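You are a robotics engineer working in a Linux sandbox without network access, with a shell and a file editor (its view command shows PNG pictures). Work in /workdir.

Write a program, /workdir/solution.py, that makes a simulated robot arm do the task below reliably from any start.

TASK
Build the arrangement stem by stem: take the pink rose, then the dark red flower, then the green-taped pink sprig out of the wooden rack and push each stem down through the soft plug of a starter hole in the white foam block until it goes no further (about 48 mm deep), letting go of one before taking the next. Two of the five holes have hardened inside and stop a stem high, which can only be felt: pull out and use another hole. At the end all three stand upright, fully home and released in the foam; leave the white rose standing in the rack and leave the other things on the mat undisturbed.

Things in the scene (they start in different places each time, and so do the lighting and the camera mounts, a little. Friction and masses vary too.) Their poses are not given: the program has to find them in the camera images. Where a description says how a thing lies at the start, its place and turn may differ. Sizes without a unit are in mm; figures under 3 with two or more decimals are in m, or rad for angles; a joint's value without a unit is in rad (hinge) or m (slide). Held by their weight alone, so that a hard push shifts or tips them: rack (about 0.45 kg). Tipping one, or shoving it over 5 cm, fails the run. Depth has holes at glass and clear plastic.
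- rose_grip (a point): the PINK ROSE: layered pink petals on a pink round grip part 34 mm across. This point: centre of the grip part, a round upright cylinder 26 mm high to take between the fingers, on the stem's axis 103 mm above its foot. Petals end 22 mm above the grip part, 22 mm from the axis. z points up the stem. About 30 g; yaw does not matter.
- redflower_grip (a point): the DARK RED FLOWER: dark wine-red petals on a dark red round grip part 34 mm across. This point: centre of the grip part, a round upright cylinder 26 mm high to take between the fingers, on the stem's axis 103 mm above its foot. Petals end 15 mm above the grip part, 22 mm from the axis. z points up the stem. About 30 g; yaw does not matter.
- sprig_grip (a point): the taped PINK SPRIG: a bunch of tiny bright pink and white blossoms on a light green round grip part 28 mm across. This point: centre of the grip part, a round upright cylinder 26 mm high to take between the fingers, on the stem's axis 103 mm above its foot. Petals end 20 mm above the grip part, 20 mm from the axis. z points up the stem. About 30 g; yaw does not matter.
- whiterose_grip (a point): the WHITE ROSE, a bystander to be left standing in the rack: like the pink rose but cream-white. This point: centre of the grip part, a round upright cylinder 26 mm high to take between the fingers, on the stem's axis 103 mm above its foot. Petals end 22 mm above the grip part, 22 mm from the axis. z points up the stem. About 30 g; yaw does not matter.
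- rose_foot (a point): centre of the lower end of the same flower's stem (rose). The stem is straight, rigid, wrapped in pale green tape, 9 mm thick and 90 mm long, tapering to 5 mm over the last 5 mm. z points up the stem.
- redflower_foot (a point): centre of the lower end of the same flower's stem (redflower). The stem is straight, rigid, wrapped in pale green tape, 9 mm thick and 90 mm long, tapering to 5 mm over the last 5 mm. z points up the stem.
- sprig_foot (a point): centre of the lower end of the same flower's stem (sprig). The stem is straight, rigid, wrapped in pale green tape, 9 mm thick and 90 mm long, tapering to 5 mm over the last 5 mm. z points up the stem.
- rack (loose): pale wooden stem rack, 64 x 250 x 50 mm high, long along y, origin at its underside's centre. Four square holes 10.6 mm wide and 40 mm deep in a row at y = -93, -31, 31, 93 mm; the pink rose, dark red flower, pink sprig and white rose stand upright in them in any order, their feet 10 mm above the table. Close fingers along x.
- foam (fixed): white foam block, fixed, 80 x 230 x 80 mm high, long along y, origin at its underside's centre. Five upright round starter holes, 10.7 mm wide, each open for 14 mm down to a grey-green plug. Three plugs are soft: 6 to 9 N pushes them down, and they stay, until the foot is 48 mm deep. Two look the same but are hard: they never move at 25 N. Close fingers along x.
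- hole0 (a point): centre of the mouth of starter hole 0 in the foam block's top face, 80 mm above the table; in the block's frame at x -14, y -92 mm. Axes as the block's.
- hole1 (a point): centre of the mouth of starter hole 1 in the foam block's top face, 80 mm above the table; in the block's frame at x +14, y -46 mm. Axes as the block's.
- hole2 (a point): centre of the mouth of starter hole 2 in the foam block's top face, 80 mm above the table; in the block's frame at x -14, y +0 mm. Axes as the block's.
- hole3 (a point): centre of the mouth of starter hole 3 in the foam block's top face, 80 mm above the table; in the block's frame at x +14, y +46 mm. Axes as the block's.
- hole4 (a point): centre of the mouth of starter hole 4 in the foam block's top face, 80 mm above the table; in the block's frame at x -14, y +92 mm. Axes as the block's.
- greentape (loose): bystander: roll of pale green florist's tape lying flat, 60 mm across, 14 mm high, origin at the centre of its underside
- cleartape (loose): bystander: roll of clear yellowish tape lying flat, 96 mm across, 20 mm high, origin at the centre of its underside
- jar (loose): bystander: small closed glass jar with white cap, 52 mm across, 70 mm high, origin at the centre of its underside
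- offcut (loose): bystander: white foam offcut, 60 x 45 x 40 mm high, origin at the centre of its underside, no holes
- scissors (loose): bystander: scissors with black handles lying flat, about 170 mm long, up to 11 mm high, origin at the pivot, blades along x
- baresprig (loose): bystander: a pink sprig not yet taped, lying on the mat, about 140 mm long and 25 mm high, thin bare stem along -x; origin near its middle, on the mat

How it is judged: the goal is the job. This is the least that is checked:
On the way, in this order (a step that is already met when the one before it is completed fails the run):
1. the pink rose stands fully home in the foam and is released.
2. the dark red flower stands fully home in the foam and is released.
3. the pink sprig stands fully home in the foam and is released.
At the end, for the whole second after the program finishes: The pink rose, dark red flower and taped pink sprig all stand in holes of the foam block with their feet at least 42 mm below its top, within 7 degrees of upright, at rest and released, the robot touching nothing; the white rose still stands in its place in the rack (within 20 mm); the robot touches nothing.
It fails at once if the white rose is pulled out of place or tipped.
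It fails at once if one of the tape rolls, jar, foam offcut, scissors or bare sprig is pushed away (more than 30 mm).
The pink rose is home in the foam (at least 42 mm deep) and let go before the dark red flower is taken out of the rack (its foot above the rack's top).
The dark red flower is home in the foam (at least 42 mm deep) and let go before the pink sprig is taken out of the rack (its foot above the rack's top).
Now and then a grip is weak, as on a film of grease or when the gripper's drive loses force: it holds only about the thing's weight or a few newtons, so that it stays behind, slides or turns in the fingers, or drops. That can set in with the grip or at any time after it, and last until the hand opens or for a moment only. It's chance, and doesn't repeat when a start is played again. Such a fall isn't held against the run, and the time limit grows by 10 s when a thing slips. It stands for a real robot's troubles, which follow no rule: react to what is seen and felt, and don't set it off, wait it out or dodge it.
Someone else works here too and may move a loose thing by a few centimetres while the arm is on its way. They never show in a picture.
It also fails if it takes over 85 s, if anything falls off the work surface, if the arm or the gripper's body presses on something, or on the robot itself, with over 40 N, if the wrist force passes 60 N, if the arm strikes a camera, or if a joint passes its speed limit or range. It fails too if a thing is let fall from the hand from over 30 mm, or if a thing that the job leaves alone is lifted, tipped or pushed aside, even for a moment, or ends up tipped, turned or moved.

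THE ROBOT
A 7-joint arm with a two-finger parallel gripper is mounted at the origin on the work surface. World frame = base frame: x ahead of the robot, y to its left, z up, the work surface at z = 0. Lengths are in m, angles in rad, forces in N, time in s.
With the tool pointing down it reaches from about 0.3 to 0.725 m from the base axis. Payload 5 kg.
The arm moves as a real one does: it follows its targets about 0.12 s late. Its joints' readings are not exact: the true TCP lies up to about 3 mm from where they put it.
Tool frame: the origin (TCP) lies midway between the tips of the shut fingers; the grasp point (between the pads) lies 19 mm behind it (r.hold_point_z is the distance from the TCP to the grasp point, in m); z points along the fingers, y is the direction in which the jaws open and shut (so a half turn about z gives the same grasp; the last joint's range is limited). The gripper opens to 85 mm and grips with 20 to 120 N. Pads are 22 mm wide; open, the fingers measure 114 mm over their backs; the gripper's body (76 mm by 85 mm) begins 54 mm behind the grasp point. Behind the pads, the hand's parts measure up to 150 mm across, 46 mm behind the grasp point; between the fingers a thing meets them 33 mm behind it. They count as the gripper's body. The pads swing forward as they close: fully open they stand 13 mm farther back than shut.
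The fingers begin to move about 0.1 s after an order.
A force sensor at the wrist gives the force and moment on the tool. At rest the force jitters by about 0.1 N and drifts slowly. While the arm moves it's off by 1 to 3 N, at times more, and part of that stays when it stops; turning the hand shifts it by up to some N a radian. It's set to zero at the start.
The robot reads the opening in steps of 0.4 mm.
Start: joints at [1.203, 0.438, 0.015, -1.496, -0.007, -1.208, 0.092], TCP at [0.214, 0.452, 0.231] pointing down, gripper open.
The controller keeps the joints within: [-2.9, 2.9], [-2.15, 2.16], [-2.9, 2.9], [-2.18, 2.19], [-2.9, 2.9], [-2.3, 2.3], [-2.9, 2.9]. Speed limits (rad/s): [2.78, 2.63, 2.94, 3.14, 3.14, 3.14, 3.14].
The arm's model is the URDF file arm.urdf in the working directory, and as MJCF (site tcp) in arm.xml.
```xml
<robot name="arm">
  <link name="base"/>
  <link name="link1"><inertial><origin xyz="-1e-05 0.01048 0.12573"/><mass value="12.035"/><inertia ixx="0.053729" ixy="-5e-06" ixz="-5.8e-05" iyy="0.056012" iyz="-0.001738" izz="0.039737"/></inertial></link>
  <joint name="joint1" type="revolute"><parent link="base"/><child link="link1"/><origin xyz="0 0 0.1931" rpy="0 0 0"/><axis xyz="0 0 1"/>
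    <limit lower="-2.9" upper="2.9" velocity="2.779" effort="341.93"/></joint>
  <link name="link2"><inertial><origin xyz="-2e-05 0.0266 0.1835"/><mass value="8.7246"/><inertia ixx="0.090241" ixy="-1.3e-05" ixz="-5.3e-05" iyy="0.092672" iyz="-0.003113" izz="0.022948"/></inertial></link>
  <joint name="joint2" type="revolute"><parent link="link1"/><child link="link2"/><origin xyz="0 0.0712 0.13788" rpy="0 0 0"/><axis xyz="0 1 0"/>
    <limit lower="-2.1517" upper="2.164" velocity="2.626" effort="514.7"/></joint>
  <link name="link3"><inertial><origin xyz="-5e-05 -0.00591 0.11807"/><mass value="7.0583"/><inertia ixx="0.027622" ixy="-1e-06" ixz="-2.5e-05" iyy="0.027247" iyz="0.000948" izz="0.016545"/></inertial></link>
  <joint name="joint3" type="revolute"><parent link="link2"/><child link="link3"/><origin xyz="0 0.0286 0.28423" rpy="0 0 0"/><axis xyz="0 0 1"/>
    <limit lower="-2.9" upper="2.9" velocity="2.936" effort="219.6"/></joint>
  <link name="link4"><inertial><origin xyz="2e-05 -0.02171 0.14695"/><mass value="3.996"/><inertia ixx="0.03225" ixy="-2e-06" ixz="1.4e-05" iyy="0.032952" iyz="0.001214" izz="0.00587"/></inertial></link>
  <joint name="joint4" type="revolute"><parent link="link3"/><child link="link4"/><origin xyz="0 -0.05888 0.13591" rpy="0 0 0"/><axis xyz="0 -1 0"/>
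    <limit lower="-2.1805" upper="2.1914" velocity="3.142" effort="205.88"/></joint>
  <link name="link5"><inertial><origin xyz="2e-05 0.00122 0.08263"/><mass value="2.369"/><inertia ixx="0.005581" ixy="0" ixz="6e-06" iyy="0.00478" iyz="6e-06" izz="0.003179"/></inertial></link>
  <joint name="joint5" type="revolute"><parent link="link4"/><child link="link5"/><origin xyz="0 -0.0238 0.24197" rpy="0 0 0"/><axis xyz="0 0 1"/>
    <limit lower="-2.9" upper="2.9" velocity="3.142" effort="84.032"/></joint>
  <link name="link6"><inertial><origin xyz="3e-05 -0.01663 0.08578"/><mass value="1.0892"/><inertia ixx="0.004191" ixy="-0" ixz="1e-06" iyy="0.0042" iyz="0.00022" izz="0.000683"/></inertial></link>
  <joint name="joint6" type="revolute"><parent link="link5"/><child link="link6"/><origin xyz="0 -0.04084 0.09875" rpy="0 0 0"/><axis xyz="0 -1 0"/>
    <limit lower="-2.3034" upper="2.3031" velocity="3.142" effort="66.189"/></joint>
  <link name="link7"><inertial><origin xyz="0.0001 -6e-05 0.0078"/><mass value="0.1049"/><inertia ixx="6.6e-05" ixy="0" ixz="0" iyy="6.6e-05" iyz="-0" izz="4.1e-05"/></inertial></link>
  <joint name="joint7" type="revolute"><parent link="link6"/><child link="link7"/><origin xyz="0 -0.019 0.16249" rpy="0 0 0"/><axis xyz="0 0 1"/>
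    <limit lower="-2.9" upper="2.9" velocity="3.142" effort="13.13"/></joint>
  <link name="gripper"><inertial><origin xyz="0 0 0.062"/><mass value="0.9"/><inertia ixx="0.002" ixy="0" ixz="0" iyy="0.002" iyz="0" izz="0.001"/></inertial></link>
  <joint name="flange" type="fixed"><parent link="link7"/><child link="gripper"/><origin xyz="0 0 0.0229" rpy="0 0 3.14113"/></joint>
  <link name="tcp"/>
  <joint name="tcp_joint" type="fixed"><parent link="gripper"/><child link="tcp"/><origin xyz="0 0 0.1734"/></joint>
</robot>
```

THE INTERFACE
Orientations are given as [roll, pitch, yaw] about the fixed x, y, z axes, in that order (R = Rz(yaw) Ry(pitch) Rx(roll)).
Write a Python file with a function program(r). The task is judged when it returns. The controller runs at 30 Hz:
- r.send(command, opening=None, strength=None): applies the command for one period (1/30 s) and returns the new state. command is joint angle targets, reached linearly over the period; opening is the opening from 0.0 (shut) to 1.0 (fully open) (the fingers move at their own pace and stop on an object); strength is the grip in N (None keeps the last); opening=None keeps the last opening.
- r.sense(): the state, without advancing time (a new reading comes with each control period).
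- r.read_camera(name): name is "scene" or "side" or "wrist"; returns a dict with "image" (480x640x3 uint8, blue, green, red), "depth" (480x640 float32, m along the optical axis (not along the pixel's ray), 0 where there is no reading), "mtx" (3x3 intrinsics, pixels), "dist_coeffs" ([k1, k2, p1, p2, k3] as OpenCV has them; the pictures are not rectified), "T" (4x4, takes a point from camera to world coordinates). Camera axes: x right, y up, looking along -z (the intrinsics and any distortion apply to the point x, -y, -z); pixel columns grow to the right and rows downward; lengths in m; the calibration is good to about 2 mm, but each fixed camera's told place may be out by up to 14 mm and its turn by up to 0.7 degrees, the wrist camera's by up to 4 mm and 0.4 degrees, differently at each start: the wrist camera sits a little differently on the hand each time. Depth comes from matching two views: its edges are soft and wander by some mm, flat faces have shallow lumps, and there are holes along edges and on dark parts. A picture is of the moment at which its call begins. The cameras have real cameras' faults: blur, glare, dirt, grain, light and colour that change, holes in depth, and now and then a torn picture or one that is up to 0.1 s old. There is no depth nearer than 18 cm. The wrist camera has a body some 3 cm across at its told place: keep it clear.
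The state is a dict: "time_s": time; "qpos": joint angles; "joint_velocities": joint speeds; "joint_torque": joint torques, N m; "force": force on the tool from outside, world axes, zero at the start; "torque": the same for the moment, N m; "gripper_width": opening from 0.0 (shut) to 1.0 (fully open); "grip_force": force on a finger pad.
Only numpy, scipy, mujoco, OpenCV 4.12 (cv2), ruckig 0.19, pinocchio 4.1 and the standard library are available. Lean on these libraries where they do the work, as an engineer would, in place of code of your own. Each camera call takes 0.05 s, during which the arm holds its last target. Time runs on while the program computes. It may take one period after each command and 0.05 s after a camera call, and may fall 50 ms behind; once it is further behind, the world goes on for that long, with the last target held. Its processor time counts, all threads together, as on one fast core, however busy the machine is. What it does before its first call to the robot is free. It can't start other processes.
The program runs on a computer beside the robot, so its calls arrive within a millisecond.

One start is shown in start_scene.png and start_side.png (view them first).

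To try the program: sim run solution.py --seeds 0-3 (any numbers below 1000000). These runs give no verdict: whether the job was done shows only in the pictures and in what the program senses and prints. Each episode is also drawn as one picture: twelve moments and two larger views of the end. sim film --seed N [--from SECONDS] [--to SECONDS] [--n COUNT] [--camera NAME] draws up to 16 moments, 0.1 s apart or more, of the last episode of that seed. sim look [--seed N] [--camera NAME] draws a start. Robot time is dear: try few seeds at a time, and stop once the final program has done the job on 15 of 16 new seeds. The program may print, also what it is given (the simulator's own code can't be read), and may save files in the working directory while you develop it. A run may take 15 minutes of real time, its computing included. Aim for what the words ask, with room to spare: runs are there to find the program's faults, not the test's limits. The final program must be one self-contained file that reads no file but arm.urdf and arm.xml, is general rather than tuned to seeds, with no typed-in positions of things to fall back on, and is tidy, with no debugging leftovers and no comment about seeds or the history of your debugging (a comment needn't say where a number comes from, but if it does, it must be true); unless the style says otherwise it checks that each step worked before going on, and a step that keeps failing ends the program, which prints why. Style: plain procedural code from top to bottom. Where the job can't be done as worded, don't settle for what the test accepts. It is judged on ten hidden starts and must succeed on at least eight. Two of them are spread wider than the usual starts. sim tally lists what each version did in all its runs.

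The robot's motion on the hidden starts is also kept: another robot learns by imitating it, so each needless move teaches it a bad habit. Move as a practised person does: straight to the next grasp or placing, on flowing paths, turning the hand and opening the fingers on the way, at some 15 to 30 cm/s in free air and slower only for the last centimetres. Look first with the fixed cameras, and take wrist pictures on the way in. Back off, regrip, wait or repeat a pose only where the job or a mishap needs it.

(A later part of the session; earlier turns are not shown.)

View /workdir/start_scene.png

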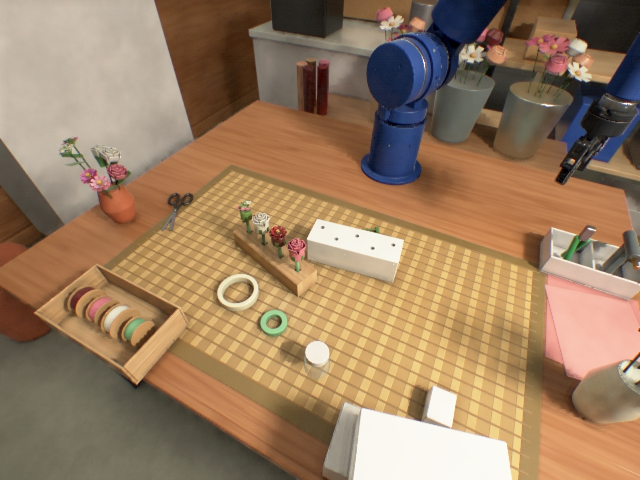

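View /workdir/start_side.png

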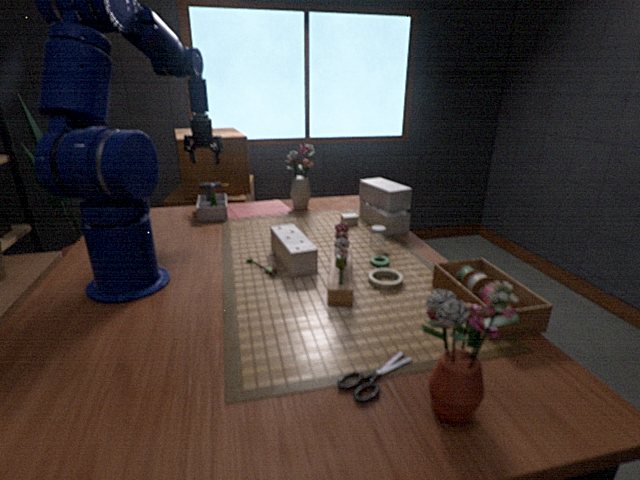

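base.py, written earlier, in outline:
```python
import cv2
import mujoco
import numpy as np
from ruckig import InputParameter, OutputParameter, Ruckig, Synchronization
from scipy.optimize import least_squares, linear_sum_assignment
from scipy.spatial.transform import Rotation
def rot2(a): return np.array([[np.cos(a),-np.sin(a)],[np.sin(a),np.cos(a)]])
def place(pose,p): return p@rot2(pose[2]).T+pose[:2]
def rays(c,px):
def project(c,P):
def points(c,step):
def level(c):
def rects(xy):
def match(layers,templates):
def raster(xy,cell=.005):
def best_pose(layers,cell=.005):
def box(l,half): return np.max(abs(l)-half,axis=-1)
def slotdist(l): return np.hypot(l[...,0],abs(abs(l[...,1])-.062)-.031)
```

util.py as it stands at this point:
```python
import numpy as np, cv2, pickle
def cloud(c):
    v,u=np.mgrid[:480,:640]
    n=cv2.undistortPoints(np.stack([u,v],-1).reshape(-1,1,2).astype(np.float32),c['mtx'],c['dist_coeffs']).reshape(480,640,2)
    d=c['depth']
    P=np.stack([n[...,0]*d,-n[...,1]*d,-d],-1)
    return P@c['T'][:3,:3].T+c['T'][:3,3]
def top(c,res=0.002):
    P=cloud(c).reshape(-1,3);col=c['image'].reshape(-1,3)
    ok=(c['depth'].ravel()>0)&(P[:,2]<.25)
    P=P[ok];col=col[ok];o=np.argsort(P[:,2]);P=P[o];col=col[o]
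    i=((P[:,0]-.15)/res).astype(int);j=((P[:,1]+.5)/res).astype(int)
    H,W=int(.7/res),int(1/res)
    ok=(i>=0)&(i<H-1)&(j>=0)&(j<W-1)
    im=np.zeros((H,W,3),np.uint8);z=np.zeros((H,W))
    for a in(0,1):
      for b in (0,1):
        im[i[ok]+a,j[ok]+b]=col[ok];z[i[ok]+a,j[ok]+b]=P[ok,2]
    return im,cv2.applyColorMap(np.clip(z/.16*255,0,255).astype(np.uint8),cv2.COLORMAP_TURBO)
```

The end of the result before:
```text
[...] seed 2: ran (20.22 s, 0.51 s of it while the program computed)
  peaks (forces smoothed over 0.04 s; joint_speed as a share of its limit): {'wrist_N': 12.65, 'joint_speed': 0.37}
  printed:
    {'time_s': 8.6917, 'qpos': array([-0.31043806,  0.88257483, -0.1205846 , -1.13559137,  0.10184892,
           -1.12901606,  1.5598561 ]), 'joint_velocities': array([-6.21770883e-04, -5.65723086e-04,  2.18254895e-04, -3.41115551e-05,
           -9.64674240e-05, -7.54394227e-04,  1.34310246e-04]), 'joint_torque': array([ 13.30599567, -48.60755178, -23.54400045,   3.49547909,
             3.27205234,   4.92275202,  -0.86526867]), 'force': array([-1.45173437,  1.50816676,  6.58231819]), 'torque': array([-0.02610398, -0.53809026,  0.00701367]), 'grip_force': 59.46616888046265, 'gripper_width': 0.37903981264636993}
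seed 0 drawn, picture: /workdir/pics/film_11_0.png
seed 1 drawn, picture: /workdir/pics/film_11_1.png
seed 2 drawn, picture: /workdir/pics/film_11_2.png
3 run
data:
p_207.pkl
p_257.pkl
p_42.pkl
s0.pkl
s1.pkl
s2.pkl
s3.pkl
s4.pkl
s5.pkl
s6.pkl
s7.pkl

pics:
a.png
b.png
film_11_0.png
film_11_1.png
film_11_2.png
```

```bash
cd /workdir; cat > t3.py <<'E'
from base import *
import pickle
np.set_printoptions(suppress=True,linewidth=200,precision=3)
for k,f in enumerate(('207','257','42')):
    L,F,foam,rack=pickle.load(open(f'data/p_{f}.pkl','rb'))
    ims=[cv2.putText(c['image'].copy(),c['n'],(10,30),0,1,(0,255,0),2) for c in L[:12]]
    from util import cloud
    for j,i in((0,1),(10,2)):
        z=cloud(L[i])[...,2]*(L[i]['depth']>0);ims[j]=cv2.applyColorMap(np.clip(z/.16*255,0,255).astype(np.uint8),cv2.COLORMAP_TURBO)
    z=cloud(L[7])[...,2]*(L[7]['depth']>0);ims[11]=cv2.applyColorMap(np.clip(z/.26*255,0,255).astype(np.uint8),cv2.COLORMAP_TURBO)
    cv2.imwrite(f'pics/w{k}.png',np.vstack([np.hstack(ims[i:i+3]) for i in (0,3,6,9)]))
    F[:,1:7]*=1000
    if k<2: print(F[(F[:,0]>7.3)&(F[:,0]<10)][::3]);
    if k==1:print(F[-55:-20])
E
python t3.py
```

View /workdir/pics/w0.png

View /workdir/pics/w1.png

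View /workdir/pics/film_11_0.png

```text
[[  7.383 517.106 -51.317 101.    517.284 -51.01  101.004   4.324 -11.763   0.063  -0.399  -0.148  -0.117   1.      0.   ]
 [  7.483 517.106 -51.317 101.    517.281 -51.008 100.992   4.304 -11.595  -0.113  -0.396  -0.142  -0.117   0.959   0.   ]
 [  7.583 517.106 -51.317 101.    517.276 -51.001 100.999   4.363 -11.661   0.072  -0.397  -0.146  -0.121   0.804   0.   ]
 [  7.683 517.106 -51.317 101.    517.29  -51.002 101.005   4.25  -11.683   0.08   -0.398  -0.146  -0.122   0.635   0.   ]
 [  7.783 517.106 -51.317 101.    517.281 -50.997 101.002   4.337 -11.631  -0.098  -0.401  -0.145  -0.121   0.452   0.   ]
 [  7.883 517.106 -51.317 101.    517.333 -51.011 101.043   4.751 -11.372   7.719  -0.305  -0.273  -0.119   0.379  58.74 ]
 [  7.983 517.106 -51.317 101.    517.338 -51.02  101.047   4.807 -11.256   7.605  -0.297  -0.288  -0.118   0.379  58.736]
 [  8.083 517.106 -51.317 101.    517.304 -50.981 101.004   5.161 -10.813   0.06   -0.242  -0.33   -0.111   0.384  31.71 ]
 [  8.183 517.106 -51.317 101.    517.281 -51.    101.      4.606 -11.44    0.099  -0.362  -0.194  -0.121   0.397   1.247]
 [  8.283 517.106 -51.317 101.    517.001 -51.    100.867   4.73  -11.44    0.018  -0.359  -0.205  -0.114   0.397   0.802]
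 [  8.383 517.106 -51.317 101.    516.602 -51.011 100.679   4.483 -11.515   0.304  -0.354  -0.213  -0.121   0.397   0.809]
 [  8.533 517.106 -51.317 101.076 516.595 -50.997 100.672   4.559 -11.47    0.26   -0.362  -0.213  -0.122   0.397   0.769]
 [  8.633 517.106 -51.317 102.093 516.595 -50.992 100.672   4.607 -11.562   0.132  -0.358  -0.213  -0.129   0.397   0.769]
 [  8.733 517.106 -51.317 105.089 516.58  -51.005 100.666   4.661 -11.538   0.266  -0.359  -0.212  -0.124   0.397   0.769]
 [  8.833 517.106 -51.317 110.668 516.345 -51.315 100.749   5.566 -11.358  -0.639  -0.315  -0.34   -0.121   0.397   1.735]
 [  8.933 517.106 -51.317 119.05  512.857 -51.091 103.963   2.891 -11.561  -0.504  -0.359  -0.189  -0.113   0.411   0.891]
 [  9.033 517.106 -51.317 130.133 514.292 -50.474 113.71    4.161 -12.717   1.45   -0.4    -0.156  -0.121   0.402   0.445]
 [  9.133 517.106 -51.317 143.551 516.32  -50.465 126.986   4.922 -12.322   0.708  -0.404  -0.152  -0.121   0.388   0.   ]
 [  9.233 517.106 -51.317 158.738 517.015 -50.701 141.297   4.123 -11.503  -0.629  -0.402  -0.142  -0.118   0.206   0.   ]
 [  9.333 517.106 -51.317 174.984 517.026 -50.652 156.25    5.018 -12.031  -0.871  -0.4    -0.148  -0.118   0.018   0.   ]
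 [  9.433 517.106 -51.317 191.501 517.052 -50.625 172.256   4.349 -10.917   1.017  -0.396  -0.138  -0.121   0.      0.   ]
 [  9.533 517.106 -51.317 207.48  517.187 -50.602 188.846   4.754 -11.614  -0.562  -0.404  -0.144  -0.122   0.      0.   ]
 [  9.633 517.106 -51.317 222.15  517.332 -50.575 205.124   5.864 -12.571   0.651  -0.407  -0.141  -0.123   0.      0.   ]
 [  9.733 517.106 -51.317 234.844 517.48  -50.538 220.262   4.406 -11.961  -0.028  -0.402  -0.146  -0.123   0.      0.   ]
 [  9.833 517.106 -51.317 245.055 517.548 -50.621 233.459   4.357 -11.296   0.487  -0.404  -0.146  -0.125   0.      0.   ]
 [  9.933 517.106 -51.317 252.5   517.45  -51.298 244.222   3.583 -11.175  -0.289  -0.409  -0.137  -0.125   0.      0.   ]]
[[   7.308  654.436 -167.721  101.     654.448 -167.657  100.917   -7.988    4.14     0.207    0.026    0.036   -0.122    1.       0.   ]
 [   7.408  654.436 -167.721  101.     654.556 -167.693  100.936   -7.959    4.108    0.173    0.021    0.039   -0.122    1.       0.   ]
 [   7.558  654.436 -167.721  101.     654.577 -167.701  100.919   -7.959    4.18     0.1      0.022    0.042   -0.127    1.       0.   ]
 [   7.658  654.436 -167.721  101.     654.593 -167.671  100.935   -8.147    4.186    0.21     0.022    0.04    -0.121    0.909    0.   ]
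 [   7.758  654.436 -167.721  101.     654.575 -167.685  100.921   -7.953    4.14     0.071    0.017    0.04    -0.125    0.749    0.   ]
 [   7.858  654.436 -167.721  101.     654.574 -167.687  100.927   -7.893    4.178    0.093    0.013    0.041   -0.122    0.575    0.   ]
 [   7.958  654.436 -167.721  101.     654.547 -167.716  100.936   -8.773    4.38     4.097   -0.105    0.38    -0.127    0.393   11.048]
 [   8.058  654.436 -167.721  101.     654.607 -167.719  100.99    -8.953    4.073    7.758   -0.065    0.233   -0.12     0.379   58.731]
 [   8.158  654.436 -167.721  101.     654.621 -167.724  101.013   -8.662    3.992    7.599   -0.059    0.219   -0.121    0.379   58.729]
 [   8.258  654.436 -167.721  101.     654.615 -167.727  101.002   -8.745    3.857    7.65    -0.053    0.22    -0.121    0.379   58.729]
 [   8.358  654.436 -167.721  101.     654.607 -167.725  100.993   -8.655    3.851    7.624   -0.06     0.219   -0.124    0.379   58.73 ]
 [   8.458  654.436 -167.721  101.     654.606 -167.735  100.997   -8.779    3.902    7.724   -0.057    0.216   -0.128    0.379   58.729]
 [   8.558  654.436 -167.721  101.     654.599 -167.734  100.998   -8.755    3.807    7.638   -0.057    0.22    -0.122    0.379   58.729]
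 [   8.708  654.436 -167.721  101.25   654.605 -167.725  101.001   -8.742    3.862    7.654   -0.057    0.223   -0.121    0.379   58.73 ]
 [   8.808  654.436 -167.721  102.834  654.605 -167.743  101.005   -8.707    4.02     7.678   -0.057    0.219   -0.125    0.379   58.729]
 [   8.908  654.436 -167.721  106.644  654.588 -167.725  100.977   -8.765    3.903    7.609   -0.062    0.221   -0.122    0.379   58.729]
 [   9.008  654.436 -167.721  113.149  654.458 -167.663  101.003   -6.332    4.289    6.692    0.067   -0.376   -0.12     0.379   58.746]
 [   9.108  654.436 -167.721  122.457  651.369 -166.877  102.776   -7.608    3.224   -1.424   -0.15    -0.103   -0.122    0.379   59.432]
 [   9.208  654.436 -167.721  134.37   651.407 -166.418  112.698   -7.275    4.003    0.116   -0.081   -0.006   -0.12     0.379   59.442]
 [   9.308  654.436 -167.721  148.449  653.465 -166.209  128.537   -7.828    4.168   -0.942   -0.056    0.187   -0.12     0.379   59.462]
 [   9.408  654.436 -167.721  164.073  654.882 -165.767  145.418   -8.13     4.968   -1.478    0.024    0.037   -0.119    0.379   59.478]
 [   9.508  654.436 -167.721  180.5    655.203 -165.168  161.486   -8.17     4.576   -0.935    0.048    0.033   -0.12     0.379   59.479]
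 [   9.608  654.436 -167.721  196.927  655.101 -165.212  177.711   -8.542    4.687   -0.39     0.022    0.047   -0.117    0.379   59.479]
 [   9.708  654.436 -167.721  212.551  655.211 -164.967  194.242   -7.491    4.567    0.654    0.031    0.041   -0.128    0.379   59.478]
 [   9.808  654.436 -167.721  226.63   655.305 -164.999  210.374   -6.758    3.502    1.25     0.032    0.034   -0.122    0.379   59.478]
 [   9.908  654.436 -167.721  238.543  655.191 -165.791  225.074   -7.887    4.352   -0.418    0.025    0.041   -0.125    0.379   59.478]]
[[ 16.892 484.287 349.941 174.    485.854 350.242 177.832  -7.403   4.848  -0.216   0.031   0.034  -0.128   0.379  59.485]
 [ 16.925 484.287 349.941 173.667 485.714 350.084 177.402  -7.413   4.752  -0.112   0.027   0.043  -0.127   0.379  59.485]
 [ 16.958 484.287 349.941 173.333 485.537 349.918 176.957  -7.62    4.658   0.169   0.023   0.048  -0.126   0.379  59.484]
 [ 16.992 484.287 349.941 173.    485.398 349.774 176.563  -8.113   4.704  -0.037   0.024   0.049  -0.132   0.379  59.485]
 [ 17.025 484.287 349.941 172.667 485.297 349.664 176.211  -7.859   4.706  -0.204   0.01    0.052  -0.123   0.379  59.485]
 [ 17.058 484.287 349.941 172.333 485.28  349.619 175.935  -7.952   4.636  -0.36    0.022   0.044  -0.125   0.379  59.485]
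 [ 17.092 484.287 349.941 172.    485.308 349.601 175.702  -7.82    4.72   -0.388   0.022   0.048  -0.128   0.379  59.485]
 [ 17.125 484.287 349.941 171.667 485.358 349.62  175.412  -7.808   4.918  -0.086   0.029   0.05   -0.126   0.379  59.485]
 [ 17.158 484.287 349.941 171.333 485.376 349.606 174.974  -7.582   5.216   0.025   0.024   0.038  -0.127   0.379  59.485]
 [ 17.192 484.287 349.941 171.    485.353 349.543 174.379  -7.75    5.341  -0.753   0.026   0.04   -0.129   0.379  59.484]
 [ 17.225 484.287 349.941 170.667 485.256 349.564 173.693  -7.588   4.939  -0.903   0.017   0.034  -0.128   0.379  59.484]
 [ 17.258 484.287 349.941 170.333 484.981 349.688 172.933  -8.028   4.337  -0.616   0.028   0.048  -0.129   0.379  59.485]
 [ 17.292 484.287 349.941 170.    484.748 349.825 172.163  -7.573   4.516  -0.434   0.026   0.05   -0.134   0.379  59.484]
 [ 17.325 484.287 349.941 169.667 484.549 349.968 171.441  -7.729   4.385  -1.034   0.025   0.043  -0.124   0.379  59.484]
 [ 17.358 484.287 349.941 169.333 484.476 350.076 170.884  -7.352   4.201   6.639  -0.037  -0.026  -0.123   0.379  59.917]
 [ 17.392 484.287 349.941 169.333 484.508 350.174 170.514  -7.965   4.085  10.931  -0.114   0.136  -0.129   0.379  60.599]
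 [ 17.425 484.287 349.941 169.333 484.556 350.204 170.311  -8.431   4.057  11.974  -0.162   0.25   -0.128   0.379  60.834]
 [ 17.458 484.287 349.941 169.333 484.59  350.225 170.22   -8.453   4.104  12.045  -0.186   0.31   -0.126   0.379  60.816]
 [ 17.492 484.287 349.941 169.333 484.609 350.249 170.177  -8.488   4.053  11.609  -0.188   0.33   -0.126   0.379  60.779]
 [ 17.525 484.287 349.941 169.333 484.623 350.262 170.153  -8.492   4.065  12.022  -0.191   0.332  -0.128   0.379  60.814]
 [ 17.558 484.287 349.941 169.333 484.627 350.254 170.123  -8.663   4.113  11.953  -0.193   0.328  -0.133   0.379  60.821]
 [ 17.592 484.287 349.941 169.333 484.625 350.252 170.102  -8.599   4.154  11.977  -0.191   0.337  -0.13    0.379  60.82 ]
 [ 17.625 484.287 349.941 169.333 484.628 350.254 170.094  -8.72    4.129  11.954  -0.201   0.339  -0.124   0.379  60.813]
 [ 17.658 484.287 349.941 169.333 484.629 350.261 170.097  -8.72    4.082  11.788  -0.197   0.344  -0.123   0.379  60.808]
 [ 17.692 484.287 349.941 169.333 484.639 350.261 170.092  -8.61    4.204  11.753  -0.193   0.342  -0.128   0.379  60.806]
 [ 17.725 484.287 349.941 169.333 484.645 350.27  170.111  -8.695   4.202  11.883  -0.195   0.338  -0.129   0.379  60.806]
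 [ 17.758 484.287 349.941 169.333 484.634 350.259 170.09   -8.628   4.136  11.834  -0.197   0.347  -0.128   0.379  60.807]
 [ 17.792 484.287 349.941 169.333 484.64  350.268 170.093  -8.631   4.101  11.814  -0.2     0.344  -0.125   0.379  60.807]
 [ 17.825 484.287 349.941 169.333 484.649 350.254 170.108  -8.669   4.122  11.804  -0.202   0.346  -0.128   0.379  60.806]
 [ 17.858 484.287 349.941 169.333 484.654 350.26  170.089  -8.627   4.154  11.83   -0.201   0.342  -0.129   0.379  60.806]
 [ 17.892 484.287 349.941 169.333 484.641 350.272 170.104  -8.711   4.101  11.94   -0.197   0.345  -0.127   0.379  60.807]
 [ 17.925 484.287 349.941 169.333 484.655 350.261 170.104  -8.691   4.087  11.87   -0.195   0.339  -0.126   0.379  60.806]
 [ 18.008 484.287 349.941 169.389 484.65  350.26  170.1    -8.636   4.152  11.854  -0.198   0.338  -0.134   0.379  60.806]
 [ 18.042 484.287 349.941 169.73  484.639 350.249 170.09   -8.692   4.116  11.858  -0.197   0.339  -0.123   0.379  60.807]
 [ 18.075 484.287 349.941 170.53  484.646 350.265 170.093  -8.615   4.178  11.943  -0.202   0.338  -0.134   0.379  60.806]]
```

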